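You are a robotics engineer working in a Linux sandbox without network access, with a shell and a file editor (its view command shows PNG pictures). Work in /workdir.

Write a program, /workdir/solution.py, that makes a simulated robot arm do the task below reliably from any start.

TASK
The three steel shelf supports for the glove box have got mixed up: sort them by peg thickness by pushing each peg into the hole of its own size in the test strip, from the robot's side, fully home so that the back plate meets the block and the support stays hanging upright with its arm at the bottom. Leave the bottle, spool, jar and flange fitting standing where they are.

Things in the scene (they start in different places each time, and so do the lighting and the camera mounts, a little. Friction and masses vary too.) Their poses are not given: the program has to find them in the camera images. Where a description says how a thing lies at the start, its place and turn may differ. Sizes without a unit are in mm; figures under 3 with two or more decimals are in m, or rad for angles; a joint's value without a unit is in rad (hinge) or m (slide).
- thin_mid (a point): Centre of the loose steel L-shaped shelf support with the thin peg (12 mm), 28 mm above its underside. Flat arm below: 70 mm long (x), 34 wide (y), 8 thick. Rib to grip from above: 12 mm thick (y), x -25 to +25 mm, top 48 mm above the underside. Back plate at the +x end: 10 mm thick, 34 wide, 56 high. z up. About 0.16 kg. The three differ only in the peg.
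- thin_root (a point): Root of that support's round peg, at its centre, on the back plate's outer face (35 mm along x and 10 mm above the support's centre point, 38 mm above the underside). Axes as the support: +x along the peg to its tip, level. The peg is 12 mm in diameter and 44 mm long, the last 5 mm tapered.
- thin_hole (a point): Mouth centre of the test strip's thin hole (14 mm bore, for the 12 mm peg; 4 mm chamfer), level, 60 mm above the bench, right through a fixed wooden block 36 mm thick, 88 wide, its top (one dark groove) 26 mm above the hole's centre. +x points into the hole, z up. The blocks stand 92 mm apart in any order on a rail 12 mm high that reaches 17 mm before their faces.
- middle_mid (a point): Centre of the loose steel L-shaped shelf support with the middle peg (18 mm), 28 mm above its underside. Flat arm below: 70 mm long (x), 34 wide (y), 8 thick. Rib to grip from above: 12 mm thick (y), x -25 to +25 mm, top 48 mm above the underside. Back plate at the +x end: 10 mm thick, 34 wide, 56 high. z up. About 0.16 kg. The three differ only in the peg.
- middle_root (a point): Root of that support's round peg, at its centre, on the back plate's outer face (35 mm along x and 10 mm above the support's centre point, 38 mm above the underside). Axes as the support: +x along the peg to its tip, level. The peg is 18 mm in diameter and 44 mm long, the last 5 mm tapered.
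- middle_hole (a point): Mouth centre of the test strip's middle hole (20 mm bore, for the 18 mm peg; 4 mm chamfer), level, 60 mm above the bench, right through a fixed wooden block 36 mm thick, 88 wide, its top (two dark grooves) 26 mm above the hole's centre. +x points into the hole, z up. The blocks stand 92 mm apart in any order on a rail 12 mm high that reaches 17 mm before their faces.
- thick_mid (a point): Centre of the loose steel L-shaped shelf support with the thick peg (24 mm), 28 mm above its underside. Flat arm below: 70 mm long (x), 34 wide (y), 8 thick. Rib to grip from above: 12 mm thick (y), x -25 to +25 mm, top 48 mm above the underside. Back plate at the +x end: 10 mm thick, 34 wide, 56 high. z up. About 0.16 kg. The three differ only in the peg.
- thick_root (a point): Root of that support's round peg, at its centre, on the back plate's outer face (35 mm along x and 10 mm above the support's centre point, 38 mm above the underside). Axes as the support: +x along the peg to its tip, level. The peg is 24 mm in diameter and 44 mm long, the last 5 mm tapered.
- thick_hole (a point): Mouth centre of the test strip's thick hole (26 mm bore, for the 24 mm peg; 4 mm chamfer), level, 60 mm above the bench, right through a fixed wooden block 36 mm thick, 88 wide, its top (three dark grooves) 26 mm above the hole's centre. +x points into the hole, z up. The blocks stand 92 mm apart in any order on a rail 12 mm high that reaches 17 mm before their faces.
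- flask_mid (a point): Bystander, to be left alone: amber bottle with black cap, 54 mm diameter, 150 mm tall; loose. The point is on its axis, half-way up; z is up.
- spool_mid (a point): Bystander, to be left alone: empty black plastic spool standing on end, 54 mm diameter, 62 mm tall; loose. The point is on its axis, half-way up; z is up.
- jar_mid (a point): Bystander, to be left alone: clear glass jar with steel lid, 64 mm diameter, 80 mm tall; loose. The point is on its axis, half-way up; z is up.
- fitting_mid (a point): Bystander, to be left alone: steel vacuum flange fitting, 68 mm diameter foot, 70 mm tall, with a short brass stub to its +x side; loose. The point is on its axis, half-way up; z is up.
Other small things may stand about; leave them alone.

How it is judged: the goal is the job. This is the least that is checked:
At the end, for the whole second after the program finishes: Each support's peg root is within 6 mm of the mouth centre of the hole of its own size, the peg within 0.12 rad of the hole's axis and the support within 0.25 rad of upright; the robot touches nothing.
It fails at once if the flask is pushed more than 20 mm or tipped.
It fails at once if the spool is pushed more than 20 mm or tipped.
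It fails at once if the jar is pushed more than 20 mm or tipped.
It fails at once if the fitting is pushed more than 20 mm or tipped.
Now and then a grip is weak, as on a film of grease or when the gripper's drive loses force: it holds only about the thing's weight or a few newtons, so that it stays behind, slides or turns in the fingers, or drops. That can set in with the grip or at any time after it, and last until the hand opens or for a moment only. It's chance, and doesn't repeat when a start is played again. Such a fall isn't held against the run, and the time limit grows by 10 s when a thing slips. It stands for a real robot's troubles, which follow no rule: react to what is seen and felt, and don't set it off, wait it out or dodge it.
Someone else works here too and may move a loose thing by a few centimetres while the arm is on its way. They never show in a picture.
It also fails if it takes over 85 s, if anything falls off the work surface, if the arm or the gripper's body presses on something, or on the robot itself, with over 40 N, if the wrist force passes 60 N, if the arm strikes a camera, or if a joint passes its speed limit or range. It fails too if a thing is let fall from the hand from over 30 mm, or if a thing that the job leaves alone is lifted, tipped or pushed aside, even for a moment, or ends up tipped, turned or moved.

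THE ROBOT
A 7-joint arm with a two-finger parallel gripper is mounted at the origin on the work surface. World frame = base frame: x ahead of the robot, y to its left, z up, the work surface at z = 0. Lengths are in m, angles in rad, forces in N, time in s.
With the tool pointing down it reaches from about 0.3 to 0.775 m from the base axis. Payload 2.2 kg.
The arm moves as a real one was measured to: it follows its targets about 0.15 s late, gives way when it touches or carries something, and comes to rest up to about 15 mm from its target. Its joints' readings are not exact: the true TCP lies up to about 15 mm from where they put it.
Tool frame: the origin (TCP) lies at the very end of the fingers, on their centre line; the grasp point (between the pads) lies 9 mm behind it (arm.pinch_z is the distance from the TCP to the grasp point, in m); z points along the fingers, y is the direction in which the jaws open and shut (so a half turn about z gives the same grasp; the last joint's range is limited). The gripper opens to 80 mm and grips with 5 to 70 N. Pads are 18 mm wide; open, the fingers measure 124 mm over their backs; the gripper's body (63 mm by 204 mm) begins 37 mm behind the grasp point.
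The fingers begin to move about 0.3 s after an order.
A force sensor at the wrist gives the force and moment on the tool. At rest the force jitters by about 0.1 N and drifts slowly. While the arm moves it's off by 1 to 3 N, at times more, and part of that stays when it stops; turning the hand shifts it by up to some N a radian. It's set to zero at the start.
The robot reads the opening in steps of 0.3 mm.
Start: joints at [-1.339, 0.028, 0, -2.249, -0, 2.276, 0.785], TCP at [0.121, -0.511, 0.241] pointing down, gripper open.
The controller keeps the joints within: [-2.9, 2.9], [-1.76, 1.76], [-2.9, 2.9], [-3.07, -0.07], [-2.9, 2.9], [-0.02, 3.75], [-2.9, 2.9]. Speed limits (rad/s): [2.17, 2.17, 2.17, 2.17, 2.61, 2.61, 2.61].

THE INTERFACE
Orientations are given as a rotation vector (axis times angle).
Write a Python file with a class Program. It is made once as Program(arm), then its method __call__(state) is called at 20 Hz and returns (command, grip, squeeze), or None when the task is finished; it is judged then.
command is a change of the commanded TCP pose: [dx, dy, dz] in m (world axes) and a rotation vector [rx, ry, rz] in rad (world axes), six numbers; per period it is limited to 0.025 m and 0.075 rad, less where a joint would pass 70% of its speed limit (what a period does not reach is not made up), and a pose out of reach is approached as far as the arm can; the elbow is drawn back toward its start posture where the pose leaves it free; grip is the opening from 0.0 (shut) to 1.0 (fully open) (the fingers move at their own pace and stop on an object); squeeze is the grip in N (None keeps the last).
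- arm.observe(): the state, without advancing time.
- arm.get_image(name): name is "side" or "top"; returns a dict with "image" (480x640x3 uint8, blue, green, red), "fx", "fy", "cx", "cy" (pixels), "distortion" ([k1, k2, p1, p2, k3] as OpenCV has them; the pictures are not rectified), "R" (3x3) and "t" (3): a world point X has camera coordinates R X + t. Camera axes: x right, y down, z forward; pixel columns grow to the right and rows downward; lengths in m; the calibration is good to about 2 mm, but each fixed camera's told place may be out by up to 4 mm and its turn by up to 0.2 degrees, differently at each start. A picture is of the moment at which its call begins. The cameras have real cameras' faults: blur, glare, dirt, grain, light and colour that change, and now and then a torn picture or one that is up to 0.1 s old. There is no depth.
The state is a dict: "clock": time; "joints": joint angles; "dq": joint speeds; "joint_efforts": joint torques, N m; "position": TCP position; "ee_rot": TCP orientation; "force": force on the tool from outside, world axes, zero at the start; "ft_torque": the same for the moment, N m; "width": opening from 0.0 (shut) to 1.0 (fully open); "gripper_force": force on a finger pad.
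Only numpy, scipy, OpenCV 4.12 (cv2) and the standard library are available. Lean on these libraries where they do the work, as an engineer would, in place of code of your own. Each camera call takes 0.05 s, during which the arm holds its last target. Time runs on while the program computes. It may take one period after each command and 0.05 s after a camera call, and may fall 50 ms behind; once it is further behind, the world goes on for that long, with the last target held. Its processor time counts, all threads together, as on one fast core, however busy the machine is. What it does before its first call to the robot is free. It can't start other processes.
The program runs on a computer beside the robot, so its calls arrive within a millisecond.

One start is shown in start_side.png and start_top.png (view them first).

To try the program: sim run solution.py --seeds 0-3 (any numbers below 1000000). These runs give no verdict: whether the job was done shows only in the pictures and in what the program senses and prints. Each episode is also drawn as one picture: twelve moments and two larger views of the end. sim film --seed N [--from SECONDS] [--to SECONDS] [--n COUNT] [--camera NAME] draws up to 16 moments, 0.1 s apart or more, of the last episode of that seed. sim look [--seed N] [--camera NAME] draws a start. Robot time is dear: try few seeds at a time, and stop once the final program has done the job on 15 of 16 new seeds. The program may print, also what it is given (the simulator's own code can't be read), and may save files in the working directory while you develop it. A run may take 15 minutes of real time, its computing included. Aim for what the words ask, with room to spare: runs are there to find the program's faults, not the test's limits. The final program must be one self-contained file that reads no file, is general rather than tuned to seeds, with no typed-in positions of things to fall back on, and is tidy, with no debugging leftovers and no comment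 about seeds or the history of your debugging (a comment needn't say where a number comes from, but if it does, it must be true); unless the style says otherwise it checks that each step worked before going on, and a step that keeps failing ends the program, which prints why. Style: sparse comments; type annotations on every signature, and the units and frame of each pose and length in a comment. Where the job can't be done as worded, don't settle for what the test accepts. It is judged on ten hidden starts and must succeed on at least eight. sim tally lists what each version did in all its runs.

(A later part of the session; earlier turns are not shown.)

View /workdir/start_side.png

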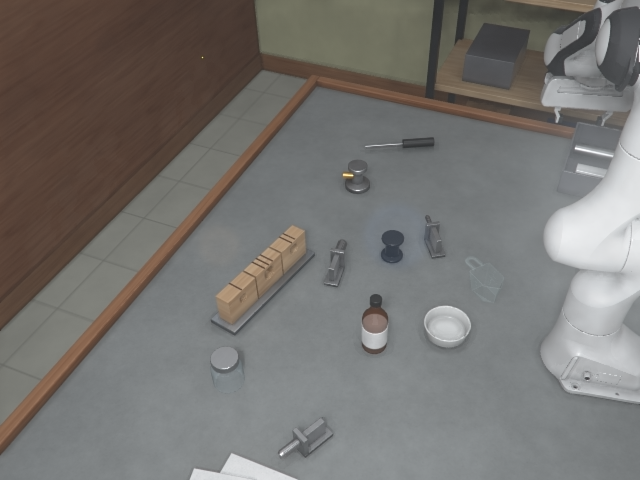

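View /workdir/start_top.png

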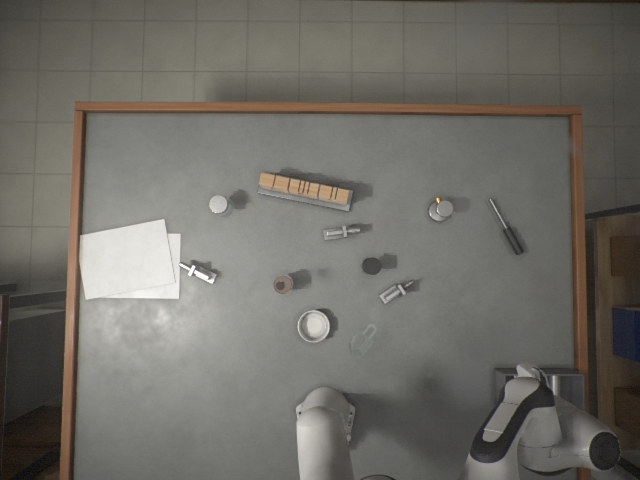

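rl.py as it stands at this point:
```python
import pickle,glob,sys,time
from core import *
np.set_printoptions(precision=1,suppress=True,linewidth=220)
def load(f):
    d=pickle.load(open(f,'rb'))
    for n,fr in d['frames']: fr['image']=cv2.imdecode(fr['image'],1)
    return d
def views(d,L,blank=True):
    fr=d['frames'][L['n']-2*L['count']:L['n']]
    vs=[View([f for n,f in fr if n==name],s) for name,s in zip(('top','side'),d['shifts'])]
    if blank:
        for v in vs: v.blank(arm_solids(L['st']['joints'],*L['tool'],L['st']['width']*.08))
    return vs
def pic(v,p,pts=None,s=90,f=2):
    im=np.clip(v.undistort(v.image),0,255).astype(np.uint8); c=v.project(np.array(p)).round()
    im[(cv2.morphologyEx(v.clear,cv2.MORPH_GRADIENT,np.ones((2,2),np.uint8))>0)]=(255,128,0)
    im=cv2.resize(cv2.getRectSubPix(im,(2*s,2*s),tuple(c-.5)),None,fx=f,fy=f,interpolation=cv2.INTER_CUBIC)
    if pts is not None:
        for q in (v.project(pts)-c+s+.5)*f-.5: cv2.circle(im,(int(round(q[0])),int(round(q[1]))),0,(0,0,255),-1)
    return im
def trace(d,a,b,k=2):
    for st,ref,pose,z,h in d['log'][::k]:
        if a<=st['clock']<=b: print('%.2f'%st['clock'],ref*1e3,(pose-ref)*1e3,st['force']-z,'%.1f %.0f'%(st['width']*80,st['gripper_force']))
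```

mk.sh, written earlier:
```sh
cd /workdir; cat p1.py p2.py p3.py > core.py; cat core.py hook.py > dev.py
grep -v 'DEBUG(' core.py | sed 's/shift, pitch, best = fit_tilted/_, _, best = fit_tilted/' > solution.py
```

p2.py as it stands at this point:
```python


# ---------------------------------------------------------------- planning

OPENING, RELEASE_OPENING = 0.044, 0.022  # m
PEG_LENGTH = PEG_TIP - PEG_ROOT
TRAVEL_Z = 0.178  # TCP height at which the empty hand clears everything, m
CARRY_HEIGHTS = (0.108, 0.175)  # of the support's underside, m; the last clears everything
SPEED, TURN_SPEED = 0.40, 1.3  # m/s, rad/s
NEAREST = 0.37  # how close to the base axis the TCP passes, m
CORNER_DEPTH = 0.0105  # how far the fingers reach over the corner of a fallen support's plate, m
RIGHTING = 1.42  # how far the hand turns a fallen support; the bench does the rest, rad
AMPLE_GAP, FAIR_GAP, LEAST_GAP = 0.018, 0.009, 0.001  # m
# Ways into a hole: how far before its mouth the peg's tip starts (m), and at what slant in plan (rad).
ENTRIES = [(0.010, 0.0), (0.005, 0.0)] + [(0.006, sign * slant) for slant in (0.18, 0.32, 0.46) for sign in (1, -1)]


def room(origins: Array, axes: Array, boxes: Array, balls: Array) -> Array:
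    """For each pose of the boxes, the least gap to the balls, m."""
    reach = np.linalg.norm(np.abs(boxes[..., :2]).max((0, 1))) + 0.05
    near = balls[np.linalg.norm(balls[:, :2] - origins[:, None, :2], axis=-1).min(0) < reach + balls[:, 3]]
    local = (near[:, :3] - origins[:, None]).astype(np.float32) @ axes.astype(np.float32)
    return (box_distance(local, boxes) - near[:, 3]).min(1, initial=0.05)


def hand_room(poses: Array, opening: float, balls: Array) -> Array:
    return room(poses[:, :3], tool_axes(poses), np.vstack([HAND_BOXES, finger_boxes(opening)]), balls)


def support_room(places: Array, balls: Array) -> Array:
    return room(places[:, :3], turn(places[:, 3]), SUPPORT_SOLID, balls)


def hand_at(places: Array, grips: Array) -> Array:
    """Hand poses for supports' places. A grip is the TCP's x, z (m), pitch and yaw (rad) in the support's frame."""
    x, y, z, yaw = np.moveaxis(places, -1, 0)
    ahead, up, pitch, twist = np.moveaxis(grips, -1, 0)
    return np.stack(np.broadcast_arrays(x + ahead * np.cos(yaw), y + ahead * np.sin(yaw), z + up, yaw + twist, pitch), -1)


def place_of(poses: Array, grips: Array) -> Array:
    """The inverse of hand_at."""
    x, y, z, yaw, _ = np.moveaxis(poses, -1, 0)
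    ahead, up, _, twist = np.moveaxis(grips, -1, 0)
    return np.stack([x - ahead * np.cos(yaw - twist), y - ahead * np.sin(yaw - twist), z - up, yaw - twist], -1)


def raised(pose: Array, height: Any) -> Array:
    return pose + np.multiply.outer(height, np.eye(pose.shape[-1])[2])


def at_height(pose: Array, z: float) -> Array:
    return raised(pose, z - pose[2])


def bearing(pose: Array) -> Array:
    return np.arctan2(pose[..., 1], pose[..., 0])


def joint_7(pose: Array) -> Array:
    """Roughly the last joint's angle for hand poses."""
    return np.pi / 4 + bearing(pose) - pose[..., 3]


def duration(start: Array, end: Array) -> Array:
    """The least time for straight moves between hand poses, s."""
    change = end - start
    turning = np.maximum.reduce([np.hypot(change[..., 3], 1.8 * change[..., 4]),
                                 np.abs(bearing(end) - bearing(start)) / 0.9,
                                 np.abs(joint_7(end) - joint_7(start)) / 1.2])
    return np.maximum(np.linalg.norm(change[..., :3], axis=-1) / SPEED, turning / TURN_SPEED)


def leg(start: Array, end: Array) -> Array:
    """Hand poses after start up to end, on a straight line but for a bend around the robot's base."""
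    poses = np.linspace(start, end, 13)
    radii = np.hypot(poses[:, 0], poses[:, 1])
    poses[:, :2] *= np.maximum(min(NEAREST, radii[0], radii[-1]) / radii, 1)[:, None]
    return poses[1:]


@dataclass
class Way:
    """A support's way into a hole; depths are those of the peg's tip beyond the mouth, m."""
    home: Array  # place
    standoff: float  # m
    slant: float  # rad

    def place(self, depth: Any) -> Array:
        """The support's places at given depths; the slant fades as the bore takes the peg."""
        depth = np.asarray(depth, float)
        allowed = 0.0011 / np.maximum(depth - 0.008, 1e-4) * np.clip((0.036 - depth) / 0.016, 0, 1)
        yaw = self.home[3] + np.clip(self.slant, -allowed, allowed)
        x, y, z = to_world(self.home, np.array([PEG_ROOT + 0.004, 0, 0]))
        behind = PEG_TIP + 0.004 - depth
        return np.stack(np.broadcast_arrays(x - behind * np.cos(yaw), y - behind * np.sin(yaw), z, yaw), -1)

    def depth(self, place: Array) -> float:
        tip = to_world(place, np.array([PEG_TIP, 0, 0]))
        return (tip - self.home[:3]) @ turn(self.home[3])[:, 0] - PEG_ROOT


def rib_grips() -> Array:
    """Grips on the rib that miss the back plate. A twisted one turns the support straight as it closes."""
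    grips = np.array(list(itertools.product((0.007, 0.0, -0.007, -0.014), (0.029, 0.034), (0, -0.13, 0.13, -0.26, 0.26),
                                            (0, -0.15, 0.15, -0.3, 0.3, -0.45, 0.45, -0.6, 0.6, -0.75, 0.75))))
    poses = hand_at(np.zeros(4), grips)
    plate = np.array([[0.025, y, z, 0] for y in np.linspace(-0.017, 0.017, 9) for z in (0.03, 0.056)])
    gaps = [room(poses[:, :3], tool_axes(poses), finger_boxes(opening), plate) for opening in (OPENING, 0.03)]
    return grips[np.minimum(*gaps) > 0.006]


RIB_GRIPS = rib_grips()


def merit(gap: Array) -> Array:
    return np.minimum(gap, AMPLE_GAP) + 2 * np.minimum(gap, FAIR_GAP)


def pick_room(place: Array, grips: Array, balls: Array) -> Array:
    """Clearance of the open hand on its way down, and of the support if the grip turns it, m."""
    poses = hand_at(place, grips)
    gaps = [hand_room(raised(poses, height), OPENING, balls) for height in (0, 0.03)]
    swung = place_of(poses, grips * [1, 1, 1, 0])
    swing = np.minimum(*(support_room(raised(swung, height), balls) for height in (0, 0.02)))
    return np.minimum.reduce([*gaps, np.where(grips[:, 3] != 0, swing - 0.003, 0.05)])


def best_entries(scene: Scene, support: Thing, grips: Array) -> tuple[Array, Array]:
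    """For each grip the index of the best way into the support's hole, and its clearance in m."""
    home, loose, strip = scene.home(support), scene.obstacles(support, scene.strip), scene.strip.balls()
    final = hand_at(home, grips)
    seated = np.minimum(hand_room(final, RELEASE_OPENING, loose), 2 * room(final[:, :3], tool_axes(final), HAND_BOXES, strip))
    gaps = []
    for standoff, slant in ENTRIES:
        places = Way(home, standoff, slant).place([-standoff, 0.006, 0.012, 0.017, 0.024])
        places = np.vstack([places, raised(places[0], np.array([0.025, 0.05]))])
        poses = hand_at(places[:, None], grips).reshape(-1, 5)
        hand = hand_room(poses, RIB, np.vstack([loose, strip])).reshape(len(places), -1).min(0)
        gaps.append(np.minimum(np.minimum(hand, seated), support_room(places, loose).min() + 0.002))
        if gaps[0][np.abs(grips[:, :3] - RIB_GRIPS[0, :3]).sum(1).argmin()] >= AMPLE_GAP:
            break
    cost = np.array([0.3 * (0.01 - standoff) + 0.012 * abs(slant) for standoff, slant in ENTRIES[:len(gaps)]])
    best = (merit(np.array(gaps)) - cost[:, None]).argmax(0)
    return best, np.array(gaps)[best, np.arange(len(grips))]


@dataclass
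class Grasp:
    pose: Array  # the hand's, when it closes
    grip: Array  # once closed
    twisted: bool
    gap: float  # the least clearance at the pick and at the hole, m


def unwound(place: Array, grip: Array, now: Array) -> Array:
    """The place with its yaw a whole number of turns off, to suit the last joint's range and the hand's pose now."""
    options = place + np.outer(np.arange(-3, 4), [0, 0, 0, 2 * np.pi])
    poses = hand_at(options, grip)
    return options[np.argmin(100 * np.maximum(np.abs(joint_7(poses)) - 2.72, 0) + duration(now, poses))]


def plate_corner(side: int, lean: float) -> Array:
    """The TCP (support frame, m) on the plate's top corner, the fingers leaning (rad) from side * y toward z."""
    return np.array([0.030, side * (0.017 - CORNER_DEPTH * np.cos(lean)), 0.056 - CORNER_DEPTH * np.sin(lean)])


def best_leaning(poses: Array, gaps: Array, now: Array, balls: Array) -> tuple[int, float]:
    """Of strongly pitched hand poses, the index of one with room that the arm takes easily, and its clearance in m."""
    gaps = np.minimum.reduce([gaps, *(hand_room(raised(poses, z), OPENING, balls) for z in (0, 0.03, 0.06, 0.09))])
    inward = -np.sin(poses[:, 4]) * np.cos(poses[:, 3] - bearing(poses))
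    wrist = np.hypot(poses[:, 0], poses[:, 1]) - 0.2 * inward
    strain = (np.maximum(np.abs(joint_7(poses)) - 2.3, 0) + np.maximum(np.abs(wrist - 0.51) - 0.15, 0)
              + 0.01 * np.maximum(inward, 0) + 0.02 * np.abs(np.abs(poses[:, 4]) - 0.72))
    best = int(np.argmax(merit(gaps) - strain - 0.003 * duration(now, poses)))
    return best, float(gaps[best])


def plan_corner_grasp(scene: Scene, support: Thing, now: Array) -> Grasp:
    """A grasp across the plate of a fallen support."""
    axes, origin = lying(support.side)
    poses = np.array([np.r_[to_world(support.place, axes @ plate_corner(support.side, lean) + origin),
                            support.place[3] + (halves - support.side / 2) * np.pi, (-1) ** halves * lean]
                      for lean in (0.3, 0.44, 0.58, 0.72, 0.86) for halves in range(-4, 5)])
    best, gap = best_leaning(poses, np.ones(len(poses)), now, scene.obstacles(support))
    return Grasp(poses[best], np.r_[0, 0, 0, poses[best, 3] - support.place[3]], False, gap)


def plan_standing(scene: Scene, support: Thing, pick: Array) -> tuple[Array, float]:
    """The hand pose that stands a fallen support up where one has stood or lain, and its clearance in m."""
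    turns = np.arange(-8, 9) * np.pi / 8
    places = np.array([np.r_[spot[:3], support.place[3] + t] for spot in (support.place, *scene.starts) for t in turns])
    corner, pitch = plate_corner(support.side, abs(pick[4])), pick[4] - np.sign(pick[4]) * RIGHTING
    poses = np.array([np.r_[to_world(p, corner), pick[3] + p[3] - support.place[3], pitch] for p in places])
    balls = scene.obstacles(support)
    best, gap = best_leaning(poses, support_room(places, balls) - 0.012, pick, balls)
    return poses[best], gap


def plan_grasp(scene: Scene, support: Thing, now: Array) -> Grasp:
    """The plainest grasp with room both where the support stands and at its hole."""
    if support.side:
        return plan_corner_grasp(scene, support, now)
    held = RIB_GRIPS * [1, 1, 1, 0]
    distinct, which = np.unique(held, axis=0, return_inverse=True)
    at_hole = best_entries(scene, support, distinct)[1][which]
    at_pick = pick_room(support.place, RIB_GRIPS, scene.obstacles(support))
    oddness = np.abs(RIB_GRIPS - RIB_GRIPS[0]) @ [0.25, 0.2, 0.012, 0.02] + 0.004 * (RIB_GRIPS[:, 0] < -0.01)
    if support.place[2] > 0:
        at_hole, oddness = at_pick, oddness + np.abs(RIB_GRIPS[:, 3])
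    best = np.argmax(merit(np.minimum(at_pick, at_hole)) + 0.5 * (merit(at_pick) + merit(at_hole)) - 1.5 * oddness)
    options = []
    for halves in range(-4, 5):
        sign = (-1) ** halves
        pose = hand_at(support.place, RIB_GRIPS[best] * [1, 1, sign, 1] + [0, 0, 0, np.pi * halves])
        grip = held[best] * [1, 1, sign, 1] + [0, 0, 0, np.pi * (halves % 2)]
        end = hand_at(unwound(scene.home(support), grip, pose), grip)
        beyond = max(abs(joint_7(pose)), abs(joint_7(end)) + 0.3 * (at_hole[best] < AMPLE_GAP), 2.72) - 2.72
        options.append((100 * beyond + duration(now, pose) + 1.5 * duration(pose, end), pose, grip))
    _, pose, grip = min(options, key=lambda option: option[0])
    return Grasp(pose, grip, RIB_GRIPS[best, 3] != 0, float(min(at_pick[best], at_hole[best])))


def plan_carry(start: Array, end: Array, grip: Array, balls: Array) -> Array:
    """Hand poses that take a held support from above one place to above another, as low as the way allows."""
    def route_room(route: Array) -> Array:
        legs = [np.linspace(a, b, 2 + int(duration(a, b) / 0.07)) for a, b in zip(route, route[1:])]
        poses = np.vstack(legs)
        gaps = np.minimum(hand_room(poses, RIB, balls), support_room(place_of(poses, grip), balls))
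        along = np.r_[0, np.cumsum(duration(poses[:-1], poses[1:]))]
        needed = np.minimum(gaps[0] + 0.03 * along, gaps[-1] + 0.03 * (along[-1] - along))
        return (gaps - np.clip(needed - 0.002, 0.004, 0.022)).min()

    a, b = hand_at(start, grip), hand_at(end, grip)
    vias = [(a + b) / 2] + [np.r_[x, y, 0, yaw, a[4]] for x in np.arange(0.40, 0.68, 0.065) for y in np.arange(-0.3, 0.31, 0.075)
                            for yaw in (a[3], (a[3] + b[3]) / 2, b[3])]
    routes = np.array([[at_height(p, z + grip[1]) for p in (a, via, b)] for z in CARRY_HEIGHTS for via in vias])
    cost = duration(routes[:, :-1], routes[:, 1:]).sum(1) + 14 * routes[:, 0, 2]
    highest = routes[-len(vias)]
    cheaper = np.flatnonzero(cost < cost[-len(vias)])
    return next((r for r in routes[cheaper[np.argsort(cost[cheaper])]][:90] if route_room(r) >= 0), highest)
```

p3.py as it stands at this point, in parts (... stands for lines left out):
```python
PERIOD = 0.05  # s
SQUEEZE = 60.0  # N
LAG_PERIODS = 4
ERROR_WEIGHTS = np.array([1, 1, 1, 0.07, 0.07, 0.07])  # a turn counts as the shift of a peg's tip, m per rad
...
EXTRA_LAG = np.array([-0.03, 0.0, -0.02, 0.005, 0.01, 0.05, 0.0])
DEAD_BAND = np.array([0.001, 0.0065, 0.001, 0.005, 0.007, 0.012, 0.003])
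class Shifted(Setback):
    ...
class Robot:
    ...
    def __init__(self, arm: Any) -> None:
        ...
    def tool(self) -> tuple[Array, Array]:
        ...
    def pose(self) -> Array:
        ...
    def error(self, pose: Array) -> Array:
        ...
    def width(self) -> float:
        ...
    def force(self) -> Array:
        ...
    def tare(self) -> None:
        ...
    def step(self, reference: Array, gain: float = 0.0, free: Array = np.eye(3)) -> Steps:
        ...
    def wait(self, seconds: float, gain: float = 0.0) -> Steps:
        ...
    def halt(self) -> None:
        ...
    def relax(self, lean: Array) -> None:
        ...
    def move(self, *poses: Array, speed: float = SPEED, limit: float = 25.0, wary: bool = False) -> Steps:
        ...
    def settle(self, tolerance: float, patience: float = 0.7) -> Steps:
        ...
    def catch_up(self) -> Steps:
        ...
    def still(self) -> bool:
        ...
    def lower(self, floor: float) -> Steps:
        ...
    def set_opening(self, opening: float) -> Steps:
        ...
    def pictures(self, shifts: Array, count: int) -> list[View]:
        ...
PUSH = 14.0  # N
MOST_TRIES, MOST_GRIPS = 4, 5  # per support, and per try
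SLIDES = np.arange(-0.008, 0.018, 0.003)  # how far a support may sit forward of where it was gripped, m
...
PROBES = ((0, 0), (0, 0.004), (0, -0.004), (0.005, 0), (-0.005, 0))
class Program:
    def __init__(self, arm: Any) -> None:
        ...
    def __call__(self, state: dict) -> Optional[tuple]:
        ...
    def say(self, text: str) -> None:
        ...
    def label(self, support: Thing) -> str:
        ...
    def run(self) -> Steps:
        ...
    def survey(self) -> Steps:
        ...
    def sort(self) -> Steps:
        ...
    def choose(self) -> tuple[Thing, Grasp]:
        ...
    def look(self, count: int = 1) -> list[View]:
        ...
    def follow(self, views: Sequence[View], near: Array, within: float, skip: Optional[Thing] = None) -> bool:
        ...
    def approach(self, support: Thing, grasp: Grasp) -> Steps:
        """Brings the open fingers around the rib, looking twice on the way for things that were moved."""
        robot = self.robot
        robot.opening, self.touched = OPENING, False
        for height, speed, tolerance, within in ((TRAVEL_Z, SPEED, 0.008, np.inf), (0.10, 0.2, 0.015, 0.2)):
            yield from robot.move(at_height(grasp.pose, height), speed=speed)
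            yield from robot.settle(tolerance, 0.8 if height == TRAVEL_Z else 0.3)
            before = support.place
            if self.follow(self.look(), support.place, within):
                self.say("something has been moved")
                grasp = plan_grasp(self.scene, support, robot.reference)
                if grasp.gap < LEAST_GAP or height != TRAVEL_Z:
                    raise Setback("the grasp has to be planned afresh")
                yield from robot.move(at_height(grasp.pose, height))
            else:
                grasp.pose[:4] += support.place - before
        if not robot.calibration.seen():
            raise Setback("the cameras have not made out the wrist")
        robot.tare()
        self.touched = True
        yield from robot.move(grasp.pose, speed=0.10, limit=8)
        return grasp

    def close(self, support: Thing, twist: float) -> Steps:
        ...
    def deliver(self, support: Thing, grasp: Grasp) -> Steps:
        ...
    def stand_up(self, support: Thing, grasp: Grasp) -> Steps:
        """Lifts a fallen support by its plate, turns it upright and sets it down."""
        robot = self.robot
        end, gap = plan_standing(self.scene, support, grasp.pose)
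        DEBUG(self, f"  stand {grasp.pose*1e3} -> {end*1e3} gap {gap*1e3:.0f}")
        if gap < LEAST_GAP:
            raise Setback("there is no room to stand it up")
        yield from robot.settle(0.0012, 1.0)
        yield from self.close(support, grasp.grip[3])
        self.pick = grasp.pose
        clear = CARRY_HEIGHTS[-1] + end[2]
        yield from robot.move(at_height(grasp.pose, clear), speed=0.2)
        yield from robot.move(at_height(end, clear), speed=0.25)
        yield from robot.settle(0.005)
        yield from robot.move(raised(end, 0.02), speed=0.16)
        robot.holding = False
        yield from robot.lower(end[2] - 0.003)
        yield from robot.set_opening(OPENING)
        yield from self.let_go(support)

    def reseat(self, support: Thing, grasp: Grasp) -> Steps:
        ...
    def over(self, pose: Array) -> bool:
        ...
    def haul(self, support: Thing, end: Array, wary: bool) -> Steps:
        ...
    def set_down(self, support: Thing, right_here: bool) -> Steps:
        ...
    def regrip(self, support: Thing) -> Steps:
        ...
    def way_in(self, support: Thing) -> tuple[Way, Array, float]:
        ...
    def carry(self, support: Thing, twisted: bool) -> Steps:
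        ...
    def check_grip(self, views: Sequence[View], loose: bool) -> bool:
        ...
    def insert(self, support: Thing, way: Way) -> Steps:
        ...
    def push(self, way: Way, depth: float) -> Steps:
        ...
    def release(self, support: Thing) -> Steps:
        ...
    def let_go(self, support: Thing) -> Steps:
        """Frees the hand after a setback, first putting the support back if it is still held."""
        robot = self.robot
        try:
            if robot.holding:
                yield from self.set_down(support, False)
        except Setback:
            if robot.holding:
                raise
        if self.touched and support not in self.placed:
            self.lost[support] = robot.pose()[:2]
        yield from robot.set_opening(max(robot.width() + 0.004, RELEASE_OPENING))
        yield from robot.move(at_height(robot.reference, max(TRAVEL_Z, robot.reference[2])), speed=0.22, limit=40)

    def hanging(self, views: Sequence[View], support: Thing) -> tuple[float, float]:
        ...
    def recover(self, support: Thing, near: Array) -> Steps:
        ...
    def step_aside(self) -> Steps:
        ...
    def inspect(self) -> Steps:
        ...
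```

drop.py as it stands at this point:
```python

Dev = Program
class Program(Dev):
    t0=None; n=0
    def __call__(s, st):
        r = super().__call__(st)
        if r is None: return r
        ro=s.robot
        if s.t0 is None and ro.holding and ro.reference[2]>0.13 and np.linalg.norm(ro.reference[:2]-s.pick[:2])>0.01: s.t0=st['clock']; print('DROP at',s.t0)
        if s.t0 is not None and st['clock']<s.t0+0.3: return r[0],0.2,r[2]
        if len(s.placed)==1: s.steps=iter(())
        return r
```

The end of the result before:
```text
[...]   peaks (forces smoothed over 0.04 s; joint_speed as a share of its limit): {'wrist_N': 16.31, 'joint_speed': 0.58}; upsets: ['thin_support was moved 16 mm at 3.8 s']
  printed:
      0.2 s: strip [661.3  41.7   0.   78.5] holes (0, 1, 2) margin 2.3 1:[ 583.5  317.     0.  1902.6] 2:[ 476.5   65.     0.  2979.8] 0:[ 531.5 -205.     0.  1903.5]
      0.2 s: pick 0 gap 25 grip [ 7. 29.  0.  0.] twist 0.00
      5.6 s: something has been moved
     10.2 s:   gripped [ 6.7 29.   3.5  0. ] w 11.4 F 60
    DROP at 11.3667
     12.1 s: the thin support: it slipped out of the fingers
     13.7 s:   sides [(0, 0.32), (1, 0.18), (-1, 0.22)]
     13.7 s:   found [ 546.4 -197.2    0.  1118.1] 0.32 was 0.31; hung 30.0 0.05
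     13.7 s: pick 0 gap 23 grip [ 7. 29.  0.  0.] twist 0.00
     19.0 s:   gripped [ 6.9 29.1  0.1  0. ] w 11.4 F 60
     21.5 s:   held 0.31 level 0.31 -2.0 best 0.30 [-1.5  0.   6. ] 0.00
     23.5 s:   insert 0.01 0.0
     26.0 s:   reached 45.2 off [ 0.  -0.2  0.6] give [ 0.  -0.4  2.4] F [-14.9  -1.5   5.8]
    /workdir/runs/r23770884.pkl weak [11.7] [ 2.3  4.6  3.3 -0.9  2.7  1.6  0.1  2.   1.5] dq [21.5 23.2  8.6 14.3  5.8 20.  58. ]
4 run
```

```bash
cd /workdir && python3 -c "
from rl import *
np.set_printoptions(precision=2)
for f,a,b in (('r23794575',19,37),('r23789508',19,35)):
  d=pickle.load(open('runs/%s.pkl'%f,'rb'))
  for st,ref,pose,z,h in d['log'][::7]:
    if a<st['clock']<b: print('%.1f'%st['clock'],ref,st['joints'],'j7est %.2f'%joint_7(ref),'err %.3f'%np.linalg.norm((pose-ref)[:3]))
"
```

```text
19.3 [0.59 0.26 0.02 0.93 0.3 ] [ 0.45  0.83 -0.01 -1.56 -0.15  2.13  0.41] j7est 0.27 err 0.002
19.6 [0.59 0.26 0.02 0.93 0.3 ] [ 0.46  0.83 -0.02 -1.56 -0.15  2.13  0.41] j7est 0.27 err 0.002
20.0 [0.59 0.26 0.02 0.93 0.3 ] [ 0.46  0.83 -0.02 -1.56 -0.14  2.13  0.41] j7est 0.27 err 0.002
20.3 [0.59 0.26 0.05 0.93 0.3 ] [ 0.47  0.83 -0.03 -1.55 -0.14  2.13  0.41] j7est 0.27 err 0.024
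20.7 [0.59 0.26 0.12 0.93 0.3 ] [ 0.47  0.76 -0.03 -1.55 -0.13  2.05  0.4 ] j7est 0.27 err 0.046
21.0 [0.59 0.26 0.18 0.93 0.3 ] [ 0.47  0.64 -0.03 -1.55 -0.13  1.92  0.37] j7est 0.27 err 0.040
21.4 [0.59 0.26 0.23 0.93 0.3 ] [ 0.47  0.53 -0.03 -1.55 -0.13  1.82  0.36] j7est 0.27 err 0.017
21.7 [0.58 0.26 0.23 0.87 0.24] [ 0.48  0.51 -0.03 -1.54 -0.12  1.8   0.35] j7est 0.34 err 0.002
22.1 [0.57 0.26 0.23 0.65 0.04] [ 0.48  0.47 -0.04 -1.62 -0.04  1.95  0.42] j7est 0.58 err 0.026
22.4 [ 0.55  0.27  0.23  0.41 -0.17] [ 0.48  0.32 -0.04 -1.89  0.02  2.27  0.62] j7est 0.83 err 0.028
22.8 [ 0.53  0.27  0.23  0.18 -0.38] [ 0.53  0.2  -0.07 -2.14 -0.05  2.62  0.94] j7est 1.09 err 0.026
23.1 [ 0.51  0.28  0.23 -0.06 -0.59] [ 0.65  0.13 -0.18 -2.3  -0.48  2.83  1.54] j7est 1.34 err 0.020
23.5 [ 0.5   0.29  0.23 -0.29 -0.8 ] [ 0.75  0.11 -0.27 -2.33 -0.99  2.81  2.18] j7est 1.60 err 0.020
23.8 [ 0.48  0.29  0.23 -0.52 -1.01] [ 0.85  0.1  -0.25 -2.32 -1.29  2.5   2.71] j7est 1.85 err 0.028
24.2 [ 0.47  0.29  0.23 -0.64 -1.12] [ 1.21  0.13 -0.54 -2.32 -1.3   2.36  2.86] j7est 1.98 err 0.033
24.5 [ 0.47  0.29  0.23 -0.64 -1.12] [ 1.55  0.19 -0.86 -2.31 -1.23  2.36  2.88] j7est 1.98 err 0.019
24.9 [ 0.47  0.29  0.23 -0.64 -1.12] [ 1.69  0.22 -0.99 -2.31 -1.19  2.36  2.88] j7est 1.98 err 0.015
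25.2 [ 0.47  0.29  0.23 -0.64 -1.12] [ 1.78  0.27 -1.06 -2.3  -1.15  2.36  2.88] j7est 1.98 err 0.011
25.6 [ 0.48  0.29  0.23 -0.39 -1.  ] [ 1.79  0.28 -1.08 -2.3  -1.15  2.37  2.88] j7est 1.72 err 0.003
25.9 [ 0.47  0.29  0.23 -0.63 -1.12] [ 1.94  0.44 -1.23 -2.31 -0.93  2.41  2.88] j7est 1.97 err 0.019
26.3 [ 0.47  0.29  0.23 -0.64 -1.12] [ 1.97  0.61 -1.21 -2.23 -0.76  2.34  2.88] j7est 1.98 err 0.012
26.6 [ 0.47  0.29  0.22 -0.62 -1.1 ] [ 1.97  0.62 -1.21 -2.23 -0.75  2.34  2.88] j7est 1.96 err 0.001
27.0 [ 0.47  0.29  0.23 -0.64 -1.12] [ 2.05  0.65 -1.3  -2.27 -0.74  2.39  2.88] j7est 1.98 err 0.005
27.3 [ 0.47  0.29  0.23 -0.64 -1.12] [ 2.07  0.65 -1.32 -2.27 -0.74  2.39  2.88] j7est 1.98 err 0.004
27.7 [ 0.47  0.29  0.21 -0.64 -1.12] [ 2.07  0.66 -1.32 -2.28 -0.73  2.41  2.88] j7est 1.98 err 0.016
28.0 [ 0.47  0.29  0.16 -0.64 -1.12] [ 2.06  0.75 -1.3  -2.32 -0.66  2.52  2.88] j7est 1.98 err 0.037
28.4 [ 0.47  0.29  0.11 -0.64 -1.12] [ 2.01  0.94 -1.21 -2.31 -0.52  2.62  2.88] j7est 1.98 err 0.036
28.7 [ 0.47  0.29  0.07 -0.64 -1.12] [ 1.96  1.11 -1.12 -2.26 -0.38  2.68  2.88] j7est 1.98 err 0.018
29.1 [ 0.47  0.29  0.05 -0.64 -1.12] [ 1.94  1.18 -1.09 -2.22 -0.33  2.7   2.88] j7est 1.98 err 0.017
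29.4 [ 0.48  0.29  0.06 -0.64 -1.12] [ 1.94  1.22 -1.08 -2.21 -0.29  2.7   2.88] j7est 1.98 err 0.001
29.8 [ 0.48  0.29  0.06 -0.64 -1.12] [ 1.93  1.23 -1.08 -2.21 -0.29  2.7   2.88] j7est 1.98 err 0.007
30.1 [ 0.48  0.29  0.06 -0.64 -1.12] [ 1.93  1.23 -1.08 -2.21 -0.29  2.7   2.88] j7est 1.98 err 0.007
30.5 [ 0.48  0.29  0.06 -0.64 -1.12] [ 1.93  1.23 -1.08 -2.21 -0.29  2.7   2.88] j7est 1.98 err 0.007
30.8 [ 0.48  0.29  0.11 -0.64 -1.12] [ 1.94  1.22 -1.1  -2.21 -0.29  2.7   2.87] j7est 1.98 err 0.044
31.2 [ 0.48  0.29  0.17 -0.64 -1.12] [ 2.02  1.11 -1.24 -2.28 -0.3   2.7   2.76] j7est 1.98 err 0.031
31.5 [ 0.48  0.29  0.18 -0.64 -1.12] [ 2.07  1.   -1.3  -2.32 -0.34  2.66  2.71] j7est 1.98 err 0.002
32.9 [ 0.48  0.29  0.18 -0.62 -1.11] [ 2.08  1.   -1.3  -2.32 -0.35  2.65  2.71] j7est 1.96 err 0.002
33.2 [ 0.48  0.29  0.18 -0.31 -1.04] [ 2.08  0.99 -1.32 -2.36 -0.42  2.79  2.69] j7est 1.65 err 0.011
33.5 [ 0.48  0.3   0.18  0.11 -0.94] [ 2.04  0.99 -1.4  -2.52 -0.56  3.36  2.55] j7est 1.23 err 0.017
33.9 [ 0.48  0.3   0.18  0.52 -0.84] [ 1.88  0.94 -1.36 -2.56 -0.54  3.74  2.15] j7est 0.81 err 0.016
34.2 [ 0.48  0.3   0.18  0.94 -0.74] [ 1.55  0.62 -1.05 -2.57 -0.43  3.75  1.57] j7est 0.39 err 0.039
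34.6 [ 0.49  0.3   0.18  1.36 -0.65] [ 1.11  0.4  -0.8  -2.45 -1.    3.75  1.49] j7est -0.02 err 0.018
35.0 [ 0.49  0.3   0.18  1.78 -0.55] [ 0.65  0.4  -0.42 -2.21 -1.62  3.75  1.69] j7est -0.44 err 0.027
35.3 [ 0.49  0.3   0.18  2.2  -0.45] [ 0.17  0.47  0.11 -1.96 -2.25  3.75  2.  ] j7est -0.86 err 0.032
35.6 [ 0.49  0.3   0.18  2.61 -0.35] [-0.13  0.61  0.57 -1.81 -2.83  3.75  2.32] j7est -1.28 err 0.050
36.0 [ 0.49  0.3   0.18  3.03 -0.25] [-0.12  0.68  0.59 -1.83 -2.88  3.75  2.  ] j7est -1.70 err 0.089
36.4 [ 0.49  0.3   0.18  3.45 -0.15] [-0.1   0.71  0.59 -1.87 -2.89  3.75  1.59] j7est -2.12 err 0.127
36.7 [ 0.5   0.3   0.18  3.87 -0.05] [-0.08  0.74  0.58 -1.9  -2.89  3.75  1.17] j7est -2.53 err 0.164
19.1 [0.49 0.3  0.03 1.46 0.72] [ 0.81  0.82 -0.12 -1.63 -0.4   1.88  0.27] j7est -0.12 err 0.004
19.4 [0.49 0.3  0.03 1.46 0.72] [ 0.82  0.83 -0.14 -1.62 -0.39  1.88  0.27] j7est -0.12 err 0.000
19.8 [0.49 0.3  0.03 1.46 0.72] [ 0.83  0.84 -0.15 -1.61 -0.38  1.88  0.27] j7est -0.12 err 0.000
20.1 [0.49 0.3  0.03 1.46 0.72] [ 0.84  0.84 -0.16 -1.61 -0.37  1.88  0.27] j7est -0.12 err 0.000
20.5 [0.49 0.3  0.04 1.46 0.72] [ 0.84  0.84 -0.16 -1.61 -0.37  1.88  0.27] j7est -0.12 err 0.012
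20.8 [0.49 0.3  0.1  1.46 0.72] [ 0.85  0.8  -0.18 -1.61 -0.36  1.84  0.24] j7est -0.12 err 0.049
21.2 [0.49 0.3  0.17 1.46 0.72] [ 0.87  0.67 -0.19 -1.62 -0.36  1.72  0.19] j7est -0.12 err 0.041
21.5 [0.49 0.3  0.22 1.46 0.72] [ 0.88  0.55 -0.2  -1.63 -0.36  1.62  0.14] j7est -0.12 err 0.023
21.9 [0.48 0.3  0.22 1.49 0.68] [ 0.88  0.5  -0.2  -1.63 -0.36  1.6   0.13] j7est -0.14 err 0.002
22.2 [0.48 0.31 0.22 1.6  0.47] [ 0.89  0.46 -0.2  -1.7  -0.36  1.72  0.09] j7est -0.24 err 0.015
22.6 [0.47 0.31 0.22 1.73 0.23] [ 0.84  0.31 -0.18 -1.9  -0.29  1.99 -0.05] j7est -0.36 err 0.015
22.9 [ 0.46  0.32  0.22  1.86 -0.01] [ 0.77  0.19 -0.14 -2.06 -0.12  2.2  -0.28] j7est -0.47 err 0.011
23.3 [ 0.45  0.32  0.22  2.   -0.24] [ 0.69  0.14 -0.1  -2.16  0.15  2.31 -0.62] j7est -0.59 err 0.008
23.6 [ 0.44  0.33  0.22  2.13 -0.48] [ 0.61  0.13 -0.07 -2.19  0.45  2.28 -0.99] j7est -0.70 err 0.009
24.0 [ 0.43  0.33  0.22  2.23 -0.67] [ 0.53  0.15 -0.05 -2.17  0.67  2.11 -1.3 ] j7est -0.79 err 0.012
24.3 [ 0.43  0.33  0.22  2.25 -0.7 ] [ 0.47  0.2  -0.02 -2.12  0.75  2.01 -1.43] j7est -0.80 err 0.008
24.7 [ 0.43  0.33  0.22  2.25 -0.7 ] [ 0.45  0.21  0.   -2.1   0.76  2.   -1.44] j7est -0.80 err 0.002
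25.0 [ 0.43  0.33  0.22  2.25 -0.7 ] [ 0.42  0.21  0.02 -2.1   0.76  1.99 -1.45] j7est -0.80 err 0.006
25.4 [ 0.43  0.33  0.17  2.25 -0.7 ] [ 0.41  0.24  0.03 -2.1   0.76  2.01 -1.47] j7est -0.80 err 0.033
25.7 [ 0.43  0.33  0.12  2.25 -0.7 ] [ 0.4   0.34  0.06 -2.11  0.79  2.1  -1.54] j7est -0.80 err 0.032
26.1 [ 0.43  0.33  0.07  2.25 -0.7 ] [ 0.37  0.44  0.1  -2.11  0.83  2.2  -1.61] j7est -0.80 err 0.025
26.4 [ 0.43  0.33  0.06  2.25 -0.7 ] [ 0.35  0.51  0.13 -2.09  0.84  2.24 -1.64] j7est -0.80 err 0.013
26.8 [ 0.43  0.33  0.05  2.25 -0.7 ] [ 0.32  0.55  0.16 -2.08  0.84  2.27 -1.66] j7est -0.80 err 0.009
27.1 [ 0.43  0.33  0.05  2.25 -0.7 ] [ 0.3   0.56  0.18 -2.07  0.84  2.27 -1.66] j7est -0.80 err 0.001
27.5 [ 0.43  0.33  0.05  2.25 -0.7 ] [ 0.28  0.56  0.2  -2.07  0.84  2.27 -1.66] j7est -0.80 err 0.003
27.8 [ 0.43  0.33  0.05  2.25 -0.7 ] [ 0.26  0.56  0.21 -2.07  0.83  2.27 -1.66] j7est -0.80 err 0.003
28.2 [ 0.43  0.33  0.08  2.25 -0.7 ] [ 0.25  0.56  0.23 -2.07  0.81  2.27 -1.66] j7est -0.80 err 0.028
28.5 [ 0.43  0.33  0.16  2.25 -0.7 ] [ 0.24  0.45  0.24 -2.08  0.78  2.22 -1.59] j7est -0.80 err 0.048
28.9 [ 0.43  0.33  0.18  2.25 -0.7 ] [ 0.22  0.3   0.24 -2.12  0.74  2.13 -1.49] j7est -0.80 err 0.004
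30.2 [ 0.43  0.33  0.18  2.31 -0.67] [ 0.22  0.28  0.24 -2.13  0.73  2.12 -1.48] j7est -0.86 err 0.004
30.5 [ 0.43  0.33  0.18  2.62 -0.53] [ 0.24  0.29  0.24 -2.1   0.59  2.06 -1.48] j7est -1.17 err 0.007
30.9 [ 0.42  0.33  0.18  2.96 -0.37] [ 0.3   0.3   0.24 -2.04  0.34  2.03 -1.57] j7est -1.52 err 0.003
31.2 [ 0.42  0.33  0.18  3.31 -0.21] [ 0.36  0.29  0.24 -2.03  0.14  2.05 -1.74] j7est -1.86 err 0.005
31.6 [ 0.41  0.32  0.18  3.65 -0.06] [ 0.41  0.23  0.24 -2.13  0.01  2.2  -1.96] j7est -2.20 err 0.010
31.9 [0.41 0.32 0.18 3.78 0.  ] [ 0.42  0.16  0.24 -2.26 -0.04  2.37 -2.21] j7est -2.32 err 0.004
32.3 [0.41 0.32 0.18 3.78 0.  ] [ 0.44  0.13  0.22 -2.29 -0.04  2.4  -2.28] j7est -2.32 err 0.001
32.6 [0.41 0.32 0.18 3.78 0.  ] [ 0.46  0.13  0.19 -2.3  -0.04  2.44 -2.3 ] j7est -2.32 err 0.001
33.2 [0.41 0.32 0.15 3.78 0.  ] [ 0.49  0.12  0.17 -2.32 -0.04  2.45 -2.3 ] j7est -2.33 err 0.022
33.6 [0.41 0.32 0.1  3.78 0.  ] [ 0.51  0.21  0.15 -2.34 -0.04  2.57 -2.3 ] j7est -2.33 err 0.029
33.9 [0.41 0.32 0.1  3.78 0.  ] [ 0.53  0.3   0.12 -2.33 -0.05  2.62 -2.3 ] j7est -2.33 err 0.005
34.6 [0.41 0.32 0.09 3.78 0.  ] [ 0.55  0.3   0.1  -2.32 -0.06  2.62 -2.3 ] j7est -2.33 err 0.012
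34.9 [0.41 0.32 0.06 3.79 0.  ] [ 0.57  0.34  0.08 -2.32 -0.06  2.67 -2.3 ] j7est -2.34 err 0.025
```

```bash
cd /workdir && python3 - <<'E'
def sub(f,*pairs):
    s=open(f).read()
    for a,b in pairs:
        assert s.count(a)==1,(a,s.count(a)); s=s.replace(a,b)
    open(f,'w').write(s)
sub('p2.py',
('''    strain = (np.maximum(np.abs(joint_7(poses)) - 2.3, 0) + np.maximum(np.abs(wrist - 0.51) - 0.15, 0)
              + 0.01 * np.maximum(inward, 0) + 0.02 * np.abs(np.abs(poses[:, 4]) - 0.72))
''','''    lean = np.abs(poses[:, 4])
    # Leaning toward the base takes the wrist near its singular posture.
    excess = np.array([np.abs(joint_7(poses)) + 1.2 * lean - 2.7, np.abs(wrist - 0.55) - 0.18, 0.1 * (inward - 0.1)])
    strain = np.maximum(excess, 0).sum(0) + 0.02 * np.abs(lean - 0.72)
'''),
('''def bearing(''','''def unpitched(pose: Array) -> Array:
    return pose * [1, 1, 1, 1, 0]


def bearing('''),
("turns = np.arange(-8, 9) * np.pi / 8","turns = np.arange(-12, 13) * np.pi / 8"))
sub('p3.py',
('''        robot.opening, self.touched = OPENING, False
''','''        robot.opening, self.touched = OPENING, False
        if support.side:
            yield from robot.move(unpitched(at_height(grasp.pose, TRAVEL_Z)))
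'''),
('''        clear = CARRY_HEIGHTS[-1] + end[2]
        yield from robot.move(at_height(grasp.pose, clear), speed=0.2)
        yield from robot.move(at_height(end, clear), speed=0.25)
''','''        lifted, turned = (at_height(pose, CARRY_HEIGHTS[-1] + end[2]) for pose in (grasp.pose, end))
        yield from robot.move(lifted, unpitched(lifted), unpitched(turned), turned, speed=0.25)
'''),
('''        yield from robot.move(at_height(robot.reference, max(TRAVEL_Z, robot.reference[2])), speed=0.22, limit=40)
''','''        clear = at_height(robot.reference, max(TRAVEL_Z, robot.reference[2]))
        yield from robot.move(clear, unpitched(clear), speed=0.22, limit=40)
'''))
E
sed -i 's/>0.01: s.t0/>0.04: s.t0/; s/if len(s.placed)==1/if len(s.placed)==2/; s/if s.t0 is None and ro.holding/if s.t0 is None and s.placed and ro.holding/' drop.py
sh mk.sh; cat dev.py drop.py > devdrop.py;  mv runs/*.pkl old/; sim run devdrop.py --seeds 46,49-52 | grep -v drawn
```

```text
seed 46: ran (44.4 s, 4.15 s of it while the program computed)
  peaks (forces smoothed over 0.04 s; joint_speed as a share of its limit): {'wrist_N': 16.49, 'joint_speed': 0.55}
  printed:
      0.2 s: strip [ 666.8 -147.     0.    49.4] holes (0, 1, 2) margin 4.7 1:[ 396.  -313.     0.  2990.7] 0:[ 495.   312.5    0.  5598.7] 2:[ 509.    68.     0.  3705.2]
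      0.2 s: pick 0 gap 21 grip [ 7. 34.  0.  0.] twist 0.00
      9.5 s:   gripped [ 7.7 31.7  1.2  0. ] w 11.4 F 60
      9.6 s: the thin support: the grip has weakened; gripping anew
     11.2 s:   gripped [ 7.5 30.2  3.5  0. ] w 11.4 F 60
     14.7 s:   held 0.39 level 0.39 2.2 best 0.39 [0. 0. 0.] -0.10
     16.2 s:   insert 0.01 0.0
     18.7 s:   reached 42.1 off [ 0.1 -1.1  0. ] give [ 0.  -0.6  2.8] F [-15.5  -0.5   5.7]
     20.1 s: the thin support is home
     20.1 s: pick 1 gap 19 grip [   7.    29.     0.  3141.6] twist 0.00
     25.8 s:   gripped [   4.4   26.9   -1.6 3141.6] w 11.4 F 60
    DROP at 27.3833
     28.1 s: the middle support: it slipped out of the fingers
     29.8 s:   sides [(0, 0.31), (1, 0.16), (-1, 0.18)]
     29.8 s:   found [ 500.5 -239.8    0.  4289.7] 0.31 was 0.37; hung 29.0 0.06
     29.8 s: pick 1 gap 19 grip [   7.    29.     0.  3141.6] twist 0.00
     35.2 s:   gripped [   7.2   28.7    3.5 3141.6] w 11.4 F 60
     38.5 s:   held 0.32 level 0.32 -0.8 best 0.33 [-4.5  0.   4.5] -0.10
     40.3 s:   insert 0.01 0.0
     42.7 s:   reached 44.2 off [ 0.  -0.8  0.3] give [ 0. -0.  2.] F [-14.7  -0.6   5.2]
    /workdir/runs/r23919949.pkl weak [27.7] [ 2.5  6.7  5.3 -2.1  1.4  2.2  0.1  1.5  0.3] dq [33.4 55.6 23.  54.4 46.7 20.8 50.8]
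seed 49: ran (61.37 s, 5.82 s of it while the program computed)
  peaks (forces smoothed over 0.04 s; joint_speed as a share of its limit): {'wrist_N': 16.61, 'joint_speed': 0.6}; upsets: ['thin_support was moved 26 mm at 3.3 s']
  printed:
      0.2 s: strip [677.    9.5   0.   46.3] holes (1, 0, 2) margin 3.5 1:[472.  291.5   0.  140.9] 0:[ 421.   -18.     0.  6071.4] 2:[ 466.5 -305.5    0.  5799.6]
      0.2 s: pick 0 gap 18 grip [   7.   34. -260.    0.] twist -0.30
      4.5 s: something has been moved
      9.5 s:   gripped [ 1.8 31.8 -3.7  0. ] w 11.4 F 60
     11.9 s:   held 0.31 level 0.32 2.8 best 0.32 [ 3.   0.  -4.5] 0.00
     13.5 s:   insert 0.01 0.0
     15.9 s:   reached 42.4 off [ 0.1 -2.9 -0.7] give [ 0.  -0.6  2.2] F [-15.1  -1.8   5.2]
     17.4 s: the thin support is home
     17.4 s: pick 1 gap 19 grip [ 7. 29.  0.  0.] twist 0.00
     22.5 s:   gripped [ 9.3 27.4 -0.8  0. ] w 11.4 F 60
    DROP at 23.7333
     24.5 s: the middle support: it slipped out of the fingers
     26.0 s:   sides [(0, 0.16), (1, 0.29), (-1, 0.44)]
     26.0 s:   found [ 523.3  143.     0.  6091.4] 0.35 was 0.45; hung 39.0 0.08
     26.0 s: pick 1 gap 17 grip [    0.      0.      0.  -4712.4] twist -1.57
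     32.9 s:   stand [ 557.9  162.1   26.1 1386.5  720. ] -> [ 496.   311.7   49.1 2564.6 -700. ] gap 29
     34.9 s:   gripped [   30.9    25.1   722.4 -4712.4] w 8.9 F 60
     45.3 s:   sides [(0, 0.42), (1, 0.18), (-1, 0.14)]
     45.3 s:   found [ 479.7  294.2    0.  1017.2] 0.42 was 0.45; hung 26.0 0.14
     45.3 s: pick 1 gap 19 grip [ 7. 29.  0.  0.] twist 0.00
     52.1 s:   gripped [ 9.2 27.8 -1.3  0. ] w 11.4 F 60
     55.3 s:   held 0.38 level 0.38 -0.8 best 0.38 [ 0.  0. -6.] 0.00
     57.0 s:   insert 0.01 0.0
     59.5 s:   reached 45.3 off [ 0.1 -2.7  0.2] give [ 0.1 -1.8  2.2] F [-14.3  -1.9   4.7]
    /workdir/runs/r23956520.pkl weak [24.1] [ 3.   8.3  0.9 -2.  -1.8  1.4 -0.3 -0.5 -0.1] dq [31.8 43.1 34.  59.6 24.5 32.6 47.9]
seed 50: ran (57.58 s, 5.43 s of it while the program computed)
  peaks (forces smoothed over 0.04 s; joint_speed as a share of its limit): {'wrist_N': 16.26, 'joint_speed': 0.58}
  printed:
      0.2 s: strip [673.1  56.4   0.  192.3] holes (2, 1, 0) margin 0.5 2:[ 416.   364.5    0.  5890.5] 0:[ 467.5  -52.     0.  1812.6] 1:[ 305.5 -346.5    0.  6172.3]
      0.2 s: pick 0 gap 25 grip [ 7. 29.  0.  0.] twist 0.00
      9.3 s:   gripped [ 6.4 27.3  4.8  0. ] w 11.4 F 60
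     12.7 s:   held 0.27 level 0.27 -0.8 best 0.27 [-1.5  0.   3. ] 0.00
     14.3 s:   insert 0.01 0.0
     15.9 s:   reached 5.1 off [ 0.2 -1.2  1.6] give [ 0.1 -0.5  2.6] F [-11.9  -3.2   5. ]
     17.0 s: the thin support: the peg missed the hole; gripping anew
     19.0 s:   gripped [ 6.7 26.7  3.7  0. ] w 11.4 F 60
     19.9 s:   held 0.32 level 0.32 -0.2 best 0.32 [0. 0. 3.] 0.00
     21.0 s:   insert 0.01 0.0
     22.6 s:   reached 2.1 off [ 0.1 -0.4 -2.7] give [ 0.  -0.   0.4] F [-12.6  -2.6   2.6]
     23.6 s:   held 0.33 level 0.33 -0.2 best 0.33 [0.  0.  1.5] 0.00
     23.6 s: the peg is too thick for that hole: it must be the middle support
     25.6 s:   held 0.26 level 0.26 -0.2 best 0.26 [0. 0. 0.] 0.00
     27.6 s:   insert 0.01 0.0
     30.0 s:   reached 44.8 off [ 0.4 -2.4 -0.2] give [ 0.3 -1.8  2.3] F [-14.   -5.1   5.2]
     31.5 s: the middle support is home
     31.5 s: pick 0 gap 19 grip [ 7. 29.  0.  0.] twist 0.00
     37.3 s:   gripped [ 8.8 26.7 -4.7  0. ] w 11.4 F 60
    DROP at 38.525
     39.3 s: the thin support: it slipped out of the fingers
     41.0 s:   sides [(0, 0.41), (1, 0.14), (-1, 0.16)]
     41.0 s:   found [ 390.4 -230.4    0.  5708.7] 0.41 was 0.33; hung 32.0 0.08
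     41.0 s: pick 2 gap 19 grip [ 7. 29.  0.  0.] twist 0.00
     44.0 s: something has been moved
     48.2 s:   gripped [ 8.  28.2 -8.4  0. ] w 11.4 F 60
     51.5 s:   held 0.28 level 0.28 1.6 best 0.27 [1.5 0.  0. ] 0.00
     53.4 s:   insert 0.01 0.0
     55.8 s:   reached 43.6 off [ 0.4 -2.2  0. ] give [ 0.3 -1.7  3.2] F [-14.7  -3.7   5.5]
    /workdir/runs/r23944171.pkl weak [38.9] [ 4.2  7.8  2.3 -3.6 -3.1  0.9 -0.2 -1.5 -1.3] dq [28.2 30.  20.9 41.7 10.9 21.9 58. ]
seed 51: ran (62.48 s, 5.47 s of it while the program computed)
  peaks (forces smoothed over 0.04 s; joint_speed as a share of its limit): {'wrist_N': 16.65, 'joint_speed': 0.48}
  printed:
      0.2 s: strip [ 674.7   11.6    0.  -108.4] holes (2, 1, 0) margin 4.8 2:[ 594.5 -201.     0.  3846.1] 1:[ 431.5  207.     0.  1590.8] 0:[ 551.5   -4.5    0.  5306.9]
      0.2 s: pick 0 gap 23 grip [ 7. 29.  0.  0.] twist 0.00
      8.6 s:   gripped [  8.5  28.5 -12.5   0. ] w 11.4 F 60
     11.4 s:   held 0.35 level 0.36 4.0 best 0.36 [ 4.5  0.  -3. ] 0.00
     12.9 s:   insert 0.01 0.0
     15.3 s:   reached 43.4 off [-0.3 -2.4 -0.4] give [-0.  -0.4  2.6] F [-14.8   0.5   5.3]
     16.8 s: the thin support is home
     16.8 s: pick 1 gap 19 grip [ 7. 29.  0.  0.] twist 0.00
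     23.4 s:   gripped [ 7.7 26.6  6.3  0. ] w 11.4 F 60
    DROP at 25.1917
     25.9 s: the middle support: it slipped out of the fingers
     27.6 s:   sides [(0, 0.24), (1, 0.31), (-1, 0.52)]
     27.6 s:   found [501.1 171.6   0.   90.9] 0.41 was 0.42; hung 37.0 0.07
     27.6 s: pick 1 gap 24 grip [   0.     0.     0.  1570.8] twist -1.57
     34.8 s:   stand [ 528.9  200.8   25.2 1666.7  580. ] -> [ 526.8  189.8   50.2 2452.1 -840. ] gap 20
     36.8 s:   gripped [  30.8   24.1  582.5 1570.8] w 8.9 F 60
     47.1 s:   sides [(0, 0.45), (1, 0.19), (-1, 0.18)]
     47.1 s:   found [506.6 171.2   0.  886.3] 0.45 was 0.42; hung 24.0 0.06
     47.1 s: pick 1 gap 19 grip [ 7. 29.  0.  0.] twist 0.00
     53.8 s:   gripped [ 9.  27.4  1.9  0. ] w 11.4 F 60
     56.7 s:   held 0.40 level 0.40 0.4 best 0.38 [ 0.   0.  -1.5] 0.00
     58.2 s:   insert 0.01 0.0
     60.6 s:   reached 45.9 off [-0.2 -1.9  0.7] give [-0.1 -1.2  2.7] F [-14.9  -0.1   5.7]
    /workdir/runs/r23959029.pkl weak [25.5] [ 3.   7.3  3.1 -2.4  1.7 -0.2 -0.  -1.4  3.7] dq [26.2 32.3 18.8 29.6 28.8 27.5 47.7]
seed 52: ran (41.57 s, 4.12 s of it while the program computed)
  peaks (forces smoothed over 0.04 s; joint_speed as a share of its limit): {'wrist_N': 16.18, 'joint_speed': 0.62}
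  printed:
      0.2 s: strip [ 611.   -43.8    0.  -198.4] holes (0, 2, 1) margin 0.9 0:[521.5  80.    0.  664.5] 2:[ 534.5  230.     0.  3967. ] 1:[ 425.5 -273.5    0.   926.3]
      0.2 s: pick 0 gap 21 grip [  0.  29. 130.   0.] twist -0.15
      8.8 s:   gripped [  0.1  28.3 135.7   0. ] w 11.4 F 60
     11.2 s:   held 0.29 level 0.29 -0.2 best 0.28 [-1.5  0.   1.5] 0.00
     12.7 s:   insert 0.01 0.0
     15.2 s:   reached 46.5 off [-0.4 -2.1 -0. ] give [-0.3 -1.4  2.7] F [-14.3   1.2   5.4]
     16.7 s: the thin support is home
     16.7 s: pick 1 gap 25 grip [ 7. 29.  0.  0.] twist 0.00
     22.1 s:   gripped [ 7.2 26.8 -2.6  0. ] w 11.4 F 60
    DROP at 23.3
     24.1 s: the middle support: it slipped out of the fingers
     25.8 s:   sides [(0, 0.14), (1, 0.39), (-1, 0.25)]
     25.8 s:   found [ 335.1   20.6    0.  1319. ] 0.31 was 0.31; hung 38.0 0.04
     25.8 s: pick 2 gap 19 grip [   7.    29.     0.  3141.6] twist 0.00
     32.0 s:   gripped [   5.9   28.3    2.2 3141.6] w 11.4 F 60
     35.4 s:   held 0.25 level 0.25 1.6 best 0.24 [0. 0. 0.] 0.00
     37.4 s:   insert 0.01 0.0
     39.9 s:   reached 45.0 off [-0.2 -1.3  0.1] give [0.  0.  2.3] F [-13.9   3.3   5. ]
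    /workdir/runs/r24000466.pkl weak [23.6] [ 1.2  6.9  1.7 -0.5 -1.3  1.9 -0.1  1.5 -1.3] dq [31.3 36.9 18.2 41.4 20.9 19.9 61.8]
5 run
```

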